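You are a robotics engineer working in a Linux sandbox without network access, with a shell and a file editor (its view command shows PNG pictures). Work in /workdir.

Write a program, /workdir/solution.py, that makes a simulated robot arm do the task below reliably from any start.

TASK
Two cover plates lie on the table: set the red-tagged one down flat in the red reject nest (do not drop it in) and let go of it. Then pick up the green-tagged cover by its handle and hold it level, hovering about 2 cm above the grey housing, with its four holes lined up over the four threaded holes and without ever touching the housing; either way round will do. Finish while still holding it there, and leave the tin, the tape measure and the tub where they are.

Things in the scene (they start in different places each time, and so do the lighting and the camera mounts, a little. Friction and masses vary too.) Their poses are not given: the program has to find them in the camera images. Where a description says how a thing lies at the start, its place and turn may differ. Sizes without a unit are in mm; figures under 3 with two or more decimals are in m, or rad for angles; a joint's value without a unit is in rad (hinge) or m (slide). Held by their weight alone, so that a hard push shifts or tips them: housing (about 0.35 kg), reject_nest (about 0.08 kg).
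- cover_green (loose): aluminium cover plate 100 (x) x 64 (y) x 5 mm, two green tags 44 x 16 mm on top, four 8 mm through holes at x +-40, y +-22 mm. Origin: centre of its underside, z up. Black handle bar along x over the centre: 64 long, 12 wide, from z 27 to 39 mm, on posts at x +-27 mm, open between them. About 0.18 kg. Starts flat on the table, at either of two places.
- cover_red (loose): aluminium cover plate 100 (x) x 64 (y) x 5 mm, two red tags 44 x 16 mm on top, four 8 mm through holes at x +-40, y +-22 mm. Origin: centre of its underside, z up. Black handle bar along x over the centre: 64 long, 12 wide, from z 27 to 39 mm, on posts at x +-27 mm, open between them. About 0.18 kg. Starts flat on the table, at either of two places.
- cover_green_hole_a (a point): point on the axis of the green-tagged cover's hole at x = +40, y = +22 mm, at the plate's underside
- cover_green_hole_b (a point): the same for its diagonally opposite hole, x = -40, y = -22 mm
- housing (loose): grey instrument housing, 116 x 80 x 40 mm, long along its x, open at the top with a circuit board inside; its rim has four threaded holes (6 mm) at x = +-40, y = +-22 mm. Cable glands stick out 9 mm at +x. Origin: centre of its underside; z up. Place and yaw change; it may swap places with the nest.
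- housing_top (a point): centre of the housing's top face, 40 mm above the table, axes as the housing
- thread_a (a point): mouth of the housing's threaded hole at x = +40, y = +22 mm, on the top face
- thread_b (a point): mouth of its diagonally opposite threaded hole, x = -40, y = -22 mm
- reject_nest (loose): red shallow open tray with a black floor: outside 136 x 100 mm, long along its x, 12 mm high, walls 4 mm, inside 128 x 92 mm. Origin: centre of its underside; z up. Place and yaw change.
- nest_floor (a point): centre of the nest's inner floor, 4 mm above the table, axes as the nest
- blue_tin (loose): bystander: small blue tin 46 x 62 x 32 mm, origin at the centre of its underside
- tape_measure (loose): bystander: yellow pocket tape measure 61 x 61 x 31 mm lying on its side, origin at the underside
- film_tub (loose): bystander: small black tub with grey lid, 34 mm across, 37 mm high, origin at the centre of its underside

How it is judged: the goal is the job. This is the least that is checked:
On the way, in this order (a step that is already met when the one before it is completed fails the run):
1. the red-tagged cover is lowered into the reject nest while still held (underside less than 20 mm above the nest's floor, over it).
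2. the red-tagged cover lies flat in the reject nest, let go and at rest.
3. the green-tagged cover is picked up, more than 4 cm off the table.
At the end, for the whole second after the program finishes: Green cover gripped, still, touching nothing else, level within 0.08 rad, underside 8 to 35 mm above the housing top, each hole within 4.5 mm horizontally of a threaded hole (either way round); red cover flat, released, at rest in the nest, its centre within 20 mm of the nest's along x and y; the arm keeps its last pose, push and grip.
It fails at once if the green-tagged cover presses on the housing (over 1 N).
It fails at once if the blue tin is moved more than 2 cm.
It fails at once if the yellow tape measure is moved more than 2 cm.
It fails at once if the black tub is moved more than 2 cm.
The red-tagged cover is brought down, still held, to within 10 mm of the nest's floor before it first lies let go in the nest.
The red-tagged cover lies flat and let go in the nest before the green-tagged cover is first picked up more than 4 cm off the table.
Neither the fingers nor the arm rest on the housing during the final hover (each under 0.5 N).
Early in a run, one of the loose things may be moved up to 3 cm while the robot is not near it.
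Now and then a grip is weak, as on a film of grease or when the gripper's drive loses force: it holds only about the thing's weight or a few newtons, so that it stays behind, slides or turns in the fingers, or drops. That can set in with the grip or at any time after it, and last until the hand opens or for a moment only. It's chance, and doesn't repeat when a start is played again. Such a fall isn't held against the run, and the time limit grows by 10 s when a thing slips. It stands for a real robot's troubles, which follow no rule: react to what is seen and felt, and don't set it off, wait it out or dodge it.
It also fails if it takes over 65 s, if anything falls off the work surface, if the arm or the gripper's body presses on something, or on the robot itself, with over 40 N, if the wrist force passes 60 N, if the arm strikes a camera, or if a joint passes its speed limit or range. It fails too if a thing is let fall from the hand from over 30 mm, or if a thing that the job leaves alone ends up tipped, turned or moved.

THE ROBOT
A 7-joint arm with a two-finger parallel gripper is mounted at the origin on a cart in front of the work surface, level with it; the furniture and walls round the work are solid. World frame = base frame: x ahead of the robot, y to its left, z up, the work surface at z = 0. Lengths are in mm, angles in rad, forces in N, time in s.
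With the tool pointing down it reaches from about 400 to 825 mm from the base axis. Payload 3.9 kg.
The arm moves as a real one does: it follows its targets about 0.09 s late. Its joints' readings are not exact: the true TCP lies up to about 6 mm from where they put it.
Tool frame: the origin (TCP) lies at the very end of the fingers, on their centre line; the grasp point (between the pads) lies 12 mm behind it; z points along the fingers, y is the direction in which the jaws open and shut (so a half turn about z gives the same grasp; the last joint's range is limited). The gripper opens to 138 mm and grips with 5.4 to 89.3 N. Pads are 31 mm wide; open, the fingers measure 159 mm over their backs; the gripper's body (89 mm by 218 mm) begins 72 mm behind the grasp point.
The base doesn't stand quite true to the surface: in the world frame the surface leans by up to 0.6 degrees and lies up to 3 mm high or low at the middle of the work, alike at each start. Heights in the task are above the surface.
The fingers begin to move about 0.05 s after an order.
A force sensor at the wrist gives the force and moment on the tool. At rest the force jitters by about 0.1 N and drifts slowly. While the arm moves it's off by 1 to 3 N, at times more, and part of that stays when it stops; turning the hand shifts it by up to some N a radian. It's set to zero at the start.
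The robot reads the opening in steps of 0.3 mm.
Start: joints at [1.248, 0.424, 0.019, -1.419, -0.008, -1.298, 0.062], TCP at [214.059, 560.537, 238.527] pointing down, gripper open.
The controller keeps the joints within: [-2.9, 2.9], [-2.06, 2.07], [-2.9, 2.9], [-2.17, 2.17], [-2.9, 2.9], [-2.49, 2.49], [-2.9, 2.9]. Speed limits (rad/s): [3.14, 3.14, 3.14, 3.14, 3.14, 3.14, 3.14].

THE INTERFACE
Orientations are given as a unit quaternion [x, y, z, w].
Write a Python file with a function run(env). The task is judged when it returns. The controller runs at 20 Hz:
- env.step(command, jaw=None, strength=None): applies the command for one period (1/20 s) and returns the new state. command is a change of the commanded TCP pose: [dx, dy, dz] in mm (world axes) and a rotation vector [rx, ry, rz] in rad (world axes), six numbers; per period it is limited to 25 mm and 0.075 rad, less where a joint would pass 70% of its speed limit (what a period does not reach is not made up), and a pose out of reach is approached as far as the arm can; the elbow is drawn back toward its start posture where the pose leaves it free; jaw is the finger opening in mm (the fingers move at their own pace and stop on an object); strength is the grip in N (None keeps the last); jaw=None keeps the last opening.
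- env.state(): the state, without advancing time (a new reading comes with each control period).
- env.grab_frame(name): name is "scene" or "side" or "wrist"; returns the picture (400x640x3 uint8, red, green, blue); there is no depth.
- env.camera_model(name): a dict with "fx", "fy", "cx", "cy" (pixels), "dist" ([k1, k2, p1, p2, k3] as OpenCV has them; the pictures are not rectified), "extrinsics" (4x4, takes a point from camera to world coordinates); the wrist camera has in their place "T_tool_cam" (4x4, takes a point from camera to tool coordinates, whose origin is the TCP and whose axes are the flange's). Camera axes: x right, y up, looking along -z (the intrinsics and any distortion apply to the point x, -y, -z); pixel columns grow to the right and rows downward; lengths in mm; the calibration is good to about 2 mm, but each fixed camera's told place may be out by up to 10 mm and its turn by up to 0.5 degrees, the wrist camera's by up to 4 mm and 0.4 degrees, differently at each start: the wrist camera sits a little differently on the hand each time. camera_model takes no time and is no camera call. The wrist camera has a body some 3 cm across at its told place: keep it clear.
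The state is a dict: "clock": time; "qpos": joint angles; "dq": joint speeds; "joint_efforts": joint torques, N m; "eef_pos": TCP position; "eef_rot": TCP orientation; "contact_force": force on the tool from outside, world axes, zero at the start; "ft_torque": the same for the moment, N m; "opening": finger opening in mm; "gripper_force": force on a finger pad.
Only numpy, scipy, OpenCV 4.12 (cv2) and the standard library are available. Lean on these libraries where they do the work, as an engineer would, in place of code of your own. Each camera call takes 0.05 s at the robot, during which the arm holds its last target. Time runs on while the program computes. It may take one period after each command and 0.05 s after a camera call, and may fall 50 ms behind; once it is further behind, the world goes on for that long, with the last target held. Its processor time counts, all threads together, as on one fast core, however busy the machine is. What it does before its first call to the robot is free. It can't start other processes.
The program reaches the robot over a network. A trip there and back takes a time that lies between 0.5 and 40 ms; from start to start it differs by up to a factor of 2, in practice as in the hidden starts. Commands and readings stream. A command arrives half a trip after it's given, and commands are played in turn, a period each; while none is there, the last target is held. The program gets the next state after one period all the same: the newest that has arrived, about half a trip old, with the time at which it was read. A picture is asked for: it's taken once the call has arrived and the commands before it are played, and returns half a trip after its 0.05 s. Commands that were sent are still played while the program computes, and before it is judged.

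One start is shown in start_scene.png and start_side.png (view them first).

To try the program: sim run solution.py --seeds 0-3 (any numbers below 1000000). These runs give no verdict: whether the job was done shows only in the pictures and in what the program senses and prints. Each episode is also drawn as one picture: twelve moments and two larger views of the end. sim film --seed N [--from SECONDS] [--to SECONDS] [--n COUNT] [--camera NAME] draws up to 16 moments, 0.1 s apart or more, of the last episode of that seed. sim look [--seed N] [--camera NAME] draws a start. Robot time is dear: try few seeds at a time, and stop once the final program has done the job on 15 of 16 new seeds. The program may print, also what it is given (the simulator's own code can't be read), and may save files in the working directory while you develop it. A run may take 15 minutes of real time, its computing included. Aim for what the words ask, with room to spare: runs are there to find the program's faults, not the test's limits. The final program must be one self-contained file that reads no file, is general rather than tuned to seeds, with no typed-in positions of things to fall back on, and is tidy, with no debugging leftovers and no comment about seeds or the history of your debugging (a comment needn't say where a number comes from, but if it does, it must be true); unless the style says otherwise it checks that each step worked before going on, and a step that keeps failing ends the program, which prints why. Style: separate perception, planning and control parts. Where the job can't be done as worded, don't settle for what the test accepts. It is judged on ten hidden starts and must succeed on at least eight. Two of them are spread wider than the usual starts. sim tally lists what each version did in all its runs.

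```bash
cd /workdir; ls -la; sim --help; nproc; python3 -c "import cv2,scipy;print(cv2.__version__,scipy.__version__)"
```

View /workdir/start_scene.png

View /workdir/start_side.png

```text
total 796
drwxr-xr-x  3 agent agent   4096 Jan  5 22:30 .
drwxr-xr-x 23 root  root    4096 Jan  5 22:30 ..
drwxr-xr-x  2 agent agent   4096 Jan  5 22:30 pics
-rw-r--r--  1 agent agent 402183 Jan  1  1970 start_scene.png
-rw-r--r--  1 agent agent 395203 Jan  1  1970 start_side.png
usage: sim [-h] {run,look,film,tally} ...

positional arguments:
  {run,look,film,tally}

options:
  -h, --help            show this help message and exit
4
4.12.0 1.16.1
```

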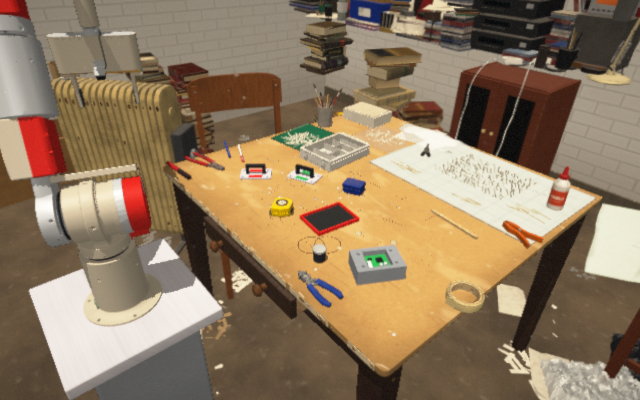

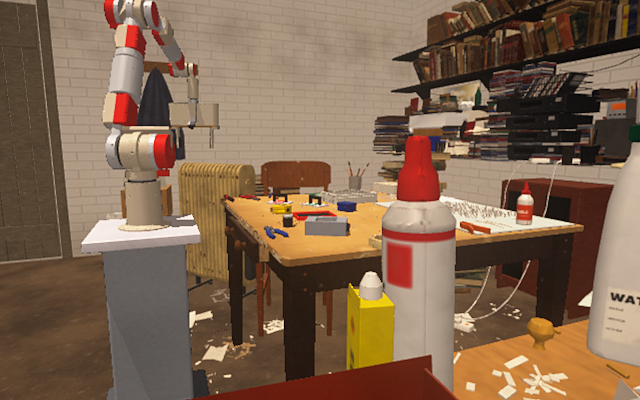

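```bash
cd /workdir; for c in run look film tally; do sim $c --help; done
cat > probe.py <<'E'
import numpy as np, cv2
def run(env):
    np.set_printoptions(precision=4,suppress=True)
    print(env.state())
    for n in ("scene","side","wrist"):
        print(n, env.camera_model(n))
E
sim run probe.py --seeds 0; for s in 1 2 3 4 5 6; do sim look --seed $s --camera scene; done; ls pics
```

```text
usage: sim run [-h] [--seeds SEEDS] [--film] program

positional arguments:
  program

options:
  -h, --help     show this help message and exit
  --seeds SEEDS
  --film
usage: sim look [-h] [--seed SEED] [--camera CAMERA]

options:
  -h, --help       show this help message and exit
  --seed SEED
  --camera CAMERA
usage: sim film [-h] [--seed SEED] [--from START] [--to STOP] [--n N]
                [--camera CAMERA]

options:
  -h, --help       show this help message and exit
  --seed SEED
  --from START
  --to STOP
  --n N
  --camera CAMERA
usage: sim tally [-h] [program]

positional arguments:
  program

options:
  -h, --help  show this help message and exit
seed 0: ran (1.3 s)
  peaks (forces smoothed over 0.04 s; joint_speed as a share of its limit): {'wrist_N': 0.5, 'joint_speed': 0.01}
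  printed:
    {'clock': 0.0, 'qpos': array([ 1.2522,  0.4338,  0.0263, -1.4205, -0.0034, -1.2947,  0.0591]), 'dq': array([-0.0015, -0.0107, -0.0018,  0.0131, -0.0017, -0.0036,  0.0004]), 'joint_efforts': array([ -0.1218, -28.4649,  -1.1167,  20.2929,  -0.8678,  -0.1673,
             0.0579]), 'eef_pos': array([206.7765, 564.2153, 231.993 ]), 'eef_rot': array([ 0.8202,  0.572 , -0.0052, -0.0008]), 'contact_force': array([0., 0., 0.]), 'ft_torque': array([-0.0041, -0.0026, -0.0061]), 'gripper_force': 0.0, 'opening': 137.655}
    scene {'fx': 419.7443360374984, 'fy': 419.7443360374984, 'cx': 325.5116790558386, 'cy': 199.05412600754192, 'dist': array([0.0265, 0.    , 0.    , 0.    , 0.    ]), 'extrinsics': array([[   0.7521,    0.3629,   -0.5501, -107.9115],
           [  -0.6581,    0.369 ,   -0.6563, -809.5873],
           [  -0.0352,    0.8556,    0.5164,  654.5997],
           [   0.    ,    0.    ,    0.    ,    1.    ]])}
    side {'fx': 385.39651956621015, 'fy': 385.39651956621015, 'cx': 315.12179765320013, 'cy': 201.95764007973474, 'dist': array([-0.0004,  0.    ,  0.    ,  0.    ,  0.    ]), 'extrinsics': array([[    0.9267,     0.0803,    -0.3672,    47.5111],
           [   -0.3747,     0.1218,    -0.9191, -1267.0787],
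           [   -0.0291,     0.9893,     0.1429,   249.434 ],
           [    0.    ,     0.    ,     0.    ,     1.    ]])}
    wrist {'fx': 386.3400571354625, 'fy': 386.3400571354625, 'cx': 324.90212819251474, 'cy': 195.5632256550227, 'dist': array([-0.0386,  0.    ,  0.    ,  0.    ,  0.    ]), 'T_tool_cam': array([[   0.0001,    0.9614,    0.2751,   83.2928],
           [   1.    ,   -0.0001,   -0.0001,   16.1449],
           [  -0.0001,    0.2751,   -0.9614, -177.6602],
           [   0.    ,    0.    ,    0.    ,    1.    ]])}
1 run
picture: /workdir/pics/look_1.png
picture: /workdir/pics/look_2.png
picture: /workdir/pics/look_3.png
picture: /workdir/pics/look_4.png
picture: /workdir/pics/look_5.png
picture: /workdir/pics/look_6.png
look_1.png
look_2.png
look_3.png
look_4.png
look_5.png
look_6.png
```

```bash
cd /workdir; for s in 7 8 9 10 11 12; do sim look --seed $s --camera scene >/dev/null; done; python3 -c "
import cv2,numpy as np
I=[cv2.imread(f'pics/look_{s}.png') for s in range(1,13)]
print(I[0].shape)
I=[cv2.resize(i[90:350,140:540],None,fx=1.6,fy=1.6) for i in I]
cv2.imwrite('m.png',np.vstack([np.hstack(I[k:k+3]) for k in range(0,12,3)]))"
```

View /workdir/m.png

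```text
(400, 640, 3)
```

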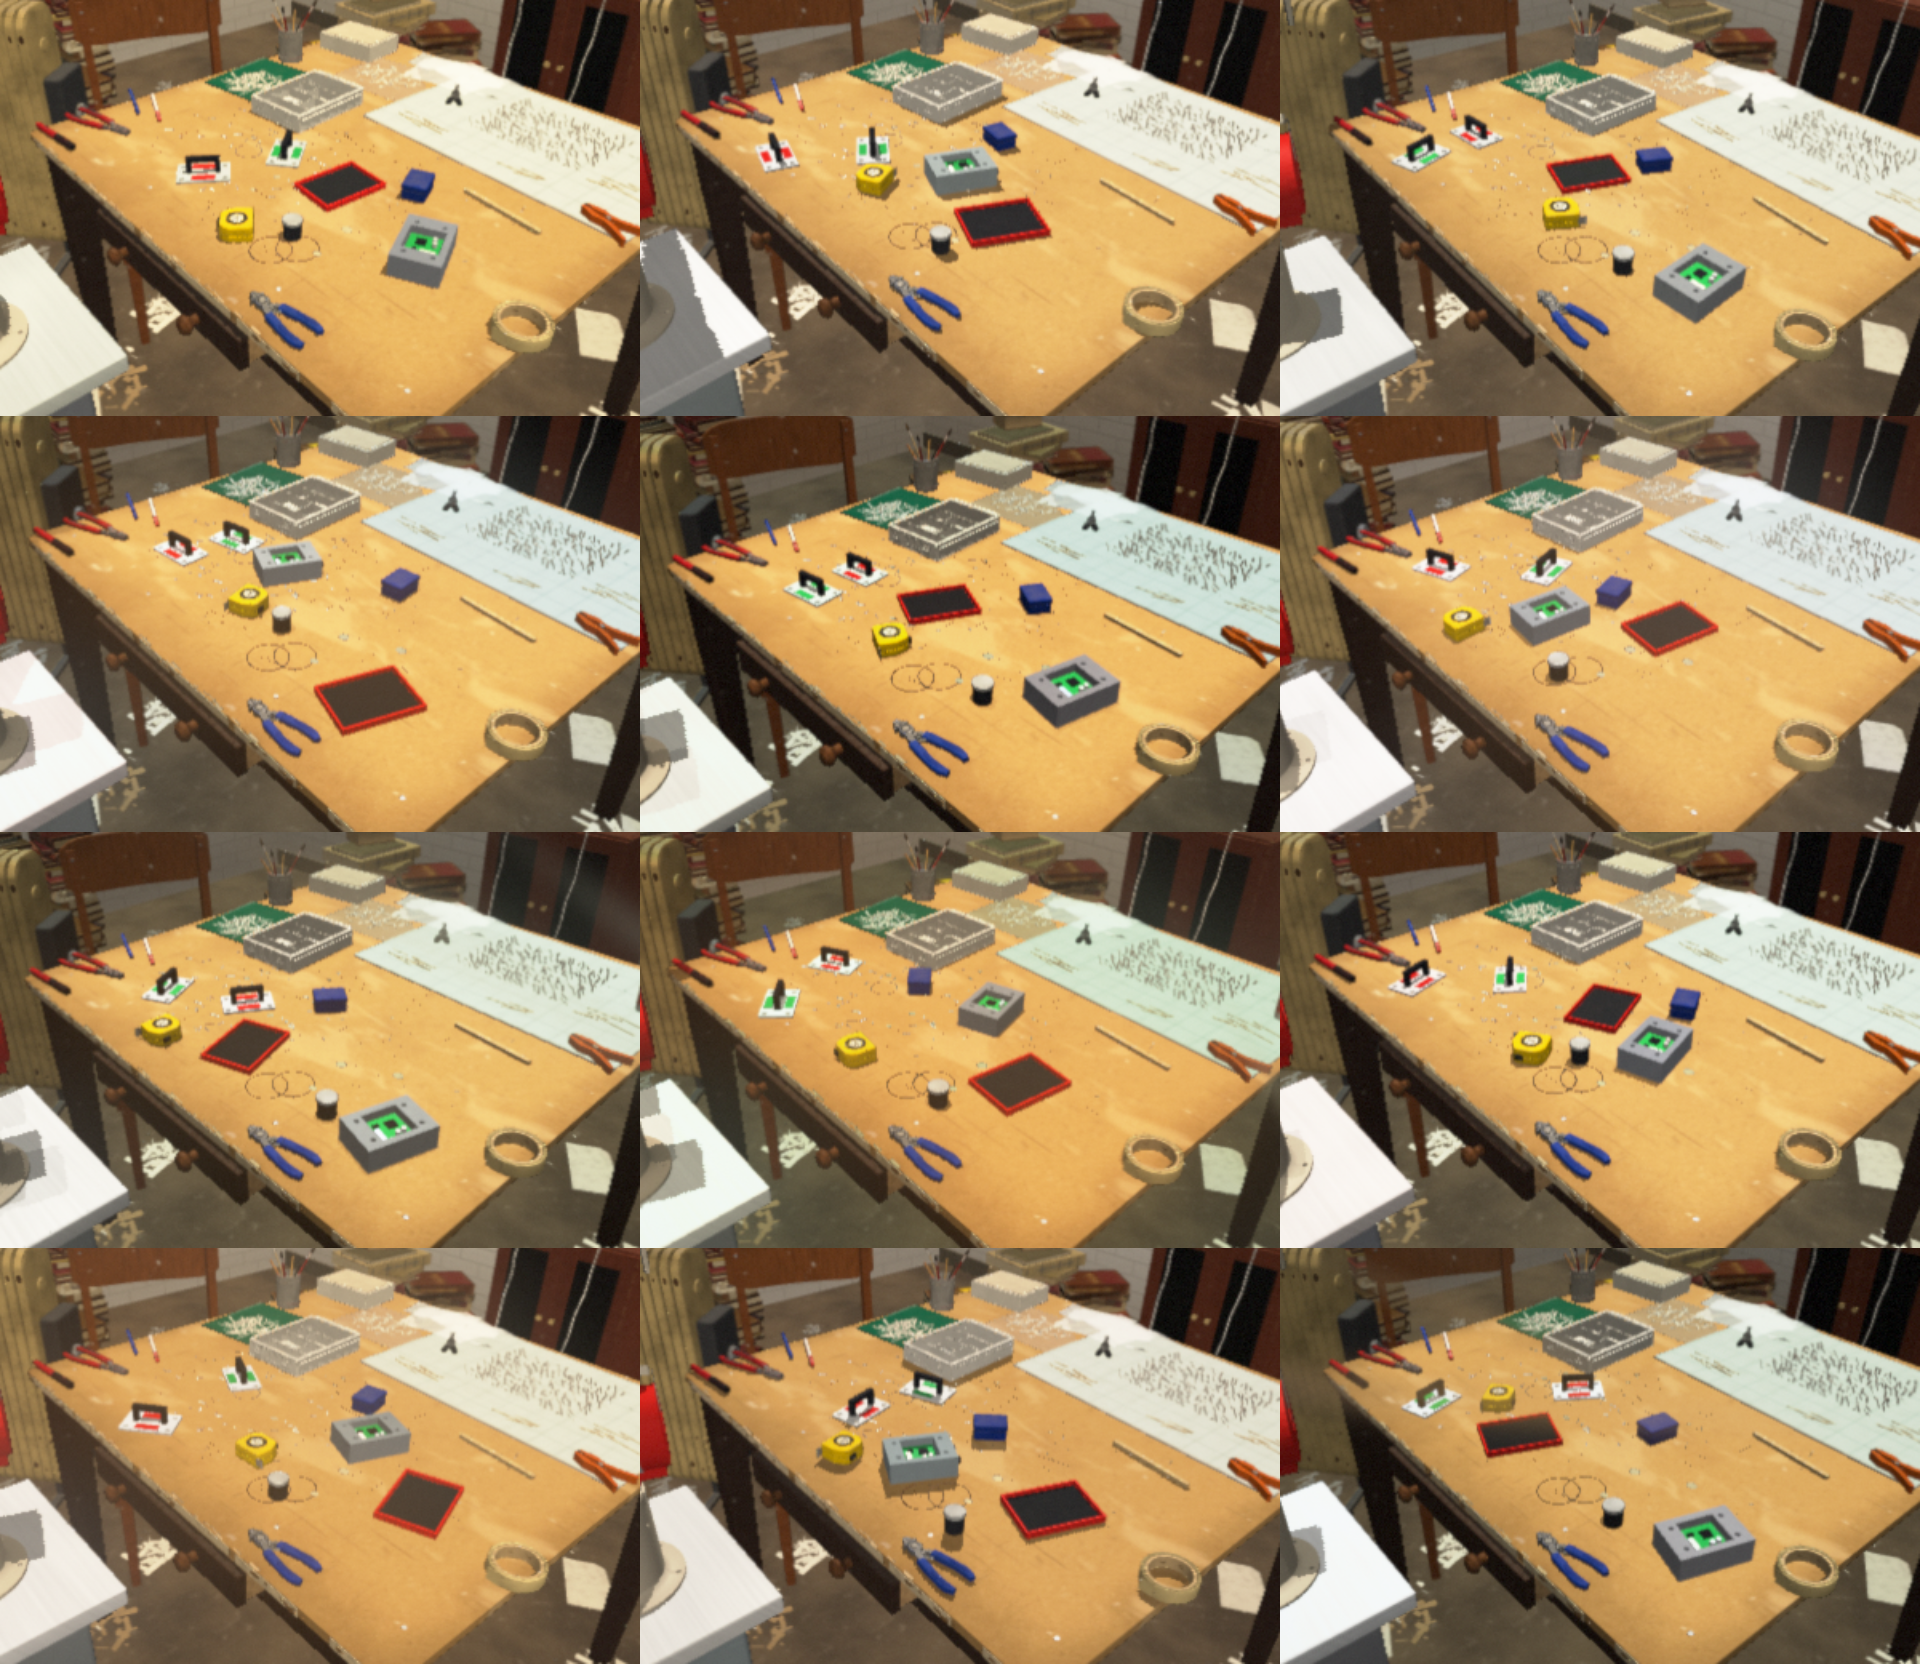

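```bash
cd /workdir; mkdir -p data; cat > probe.py <<'E'
import numpy as np, cv2, pickle, time
from scipy.spatial.transform import Rotation as R
def run(env):
    np.set_printoptions(precision=3,suppress=True)
    s=env.state(); cp=s['eef_pos'].copy(); cr=R.from_quat(s['eef_rot'])
    M={n:env.camera_model(n) for n in ("scene","side","wrist")}
    log=[('scene',env.grab_frame('scene'),s)]
    def go(p,yaw,T):
        nonlocal cp,cr
        r=R.from_euler('z',yaw)*R.from_euler('x',np.pi)
        dp=np.array(p)-cp; dr=(r*cr.inv()).as_rotvec(); n=int(T*20)
        u=np.linspace(0,1,n+1); u=np.diff(u**3*(10-15*u+6*u*u))
        for k in u: env.step(np.r_[dp*k,dr*k],jaw=50)
        for k in range(10):
            s=env.step(np.zeros(6))
            if k in(1,3,5,9):print(k,s['eef_pos']-p,(R.from_quat(s['eef_rot'])*r.inv()).as_rotvec(),s['contact_force'])
        print(s['qpos'])
        cp=np.array(p,float);cr=r
        log.append(('wrist',env.grab_frame('wrist'),env.state()))
    go([520,250,240],0.3,1.8)
    go([560,0,240],0,1.5)
    go([560,-200,240],0,1.3)
    go([560,-200,120],0,1)
    go([560,0,120],0,1.3)
    go([520,250,120],0,1.5)
    pickle.dump((M,log),open('data/p_%d.pkl'%int(M['scene']['fx']*1000),'wb'))
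E
sim run probe.py --seeds 0; python3 -c "
import pickle,glob,cv2,numpy as np
M,log=pickle.load(open(glob.glob('data/p_*')[0],'rb'))
I=[l[1][...,::-1] for l in log[1:]]
cv2.imwrite('m.png',np.vstack([np.hstack(I[k:k+3]) for k in (0,3)]))
m=M['scene'];X,Y=np.meshgrid(np.arange(200,1100),np.arange(600,-600,-1.))
P=np.stack([X,Y,0*X,0*X+1],-1)@np.linalg.inv(m['extrinsics']).T
x=P[...,0]/-P[...,2];y=P[...,1]/P[...,2];d=1+m['dist'][0]*(x*x+y*y)
o=cv2.remap(log[0][1][...,::-1].copy(),np.float32(x*d*m['fx']+m['cx']),np.float32(y*d*m['fx']+m['cy']),1)
o[::100]=0;o[:,::100]=0
cv2.imwrite('t.png',o)
"
```

View /workdir/m.png

View /workdir/t.png

```text
seed 0: ran (13.16 s)
  peaks (forces smoothed over 0.04 s; joint_speed as a share of its limit): {'wrist_N': 2.43, 'joint_speed': 0.21}
  printed:
    1 [ 6.959 -5.58   7.055] [-0.002 -0.009 -0.017] [ 1.523 -1.093 -0.474]
    3 [ 6.431 -3.127  6.561] [-0.003 -0.009 -0.012] [ 1.111 -0.547 -0.3  ]
    5 [ 5.908 -0.69   6.147] [-0.004 -0.009 -0.007] [ 0.496 -0.49  -0.571]
    9 [ 6.685 -0.297  5.273] [-0.006 -0.008 -0.006] [ 0.681 -0.788 -0.632]
    [ 0.636  0.422 -0.194 -1.427  0.073 -1.296  0.145]
    1 [ 5.156 -4.601  6.829] [-0.004 -0.005 -0.015] [ 0.691 -0.141 -0.188]
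    3 [ 5.807 -2.772  6.448] [-0.005 -0.005 -0.011] [ 0.936 -1.75  -0.457]
    5 [ 6.803 -1.031  6.096] [-0.006 -0.006 -0.008] [ 1.184 -1.579 -0.015]
    9 [8.293 1.166 5.275] [-0.007 -0.006 -0.004] [ 0.515 -0.517 -0.657]
    [ 0.196  0.392 -0.189 -1.471  0.068 -1.28   0.006]
    1 [ 6.23  -4.122  6.902] [-0.005 -0.009 -0.015] [ 1.124 -1.735  0.297]
    3 [ 7.148 -2.337  6.663] [-0.005 -0.009 -0.01 ] [ 1.571 -0.666 -0.02 ]
    5 [ 8.052 -0.752  6.399] [-0.006 -0.008 -0.007] [ 1.194 -0.674 -0.368]
    9 [9.48  1.06  5.887] [-0.006 -0.007 -0.004] [ 0.561 -1.274  0.027]
    [-0.202  0.444 -0.119 -1.382  0.049 -1.31  -0.318]
    1 [ 7.887 -3.685  8.035] [-0.008 -0.01  -0.011] [ 0.975 -0.837 -0.26 ]
    3 [ 7.885 -3.328  7.5  ] [-0.007 -0.01  -0.012] [ 1.346 -0.906 -0.304]
    5 [ 7.73  -3.115  7.011] [-0.006 -0.009 -0.012] [ 1.091 -0.876 -0.303]
    9 [ 7.348 -3.541  6.324] [-0.007 -0.008 -0.012] [ 1.328 -0.926 -0.022]
    [-0.24   0.525 -0.071 -1.566  0.037 -1.043 -0.307]
    1 [ 7.124 -2.811  6.045] [-0.008 -0.007 -0.01 ] [ 1.136 -1.3   -0.106]
    3 [ 7.189 -2.665  6.266] [-0.007 -0.007 -0.01 ] [ 1.079 -1.092  0.062]
    5 [ 7.212 -2.844  6.412] [-0.007 -0.007 -0.01 ] [ 1.104 -1.03  -0.426]
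    9 [ 7.211 -3.698  6.545] [-0.007 -0.008 -0.012] [ 0.828 -1.236 -0.499]
    [ 0.079  0.458 -0.032 -1.673  0.007 -1.003  0.058]
    1 [ 5.911 -1.949  6.773] [-0.006 -0.008 -0.008] [ 0.851 -1.241 -0.284]
    3 [ 6.312 -1.909  6.458] [-0.006 -0.008 -0.008] [ 0.661 -0.501 -1.039]
    5 [ 7.048 -3.29   6.437] [-0.008 -0.008 -0.01 ] [ 0.861 -0.928 -0.105]
    9 [ 7.494 -4.076  6.47 ] [-0.008 -0.008 -0.012] [ 1.081 -1.136 -0.402]
    [ 0.488  0.478  0.016 -1.637 -0.022 -1.023  0.525]
seed 0 drawn, picture: /workdir/pics/film_2_0.png
1 run
```

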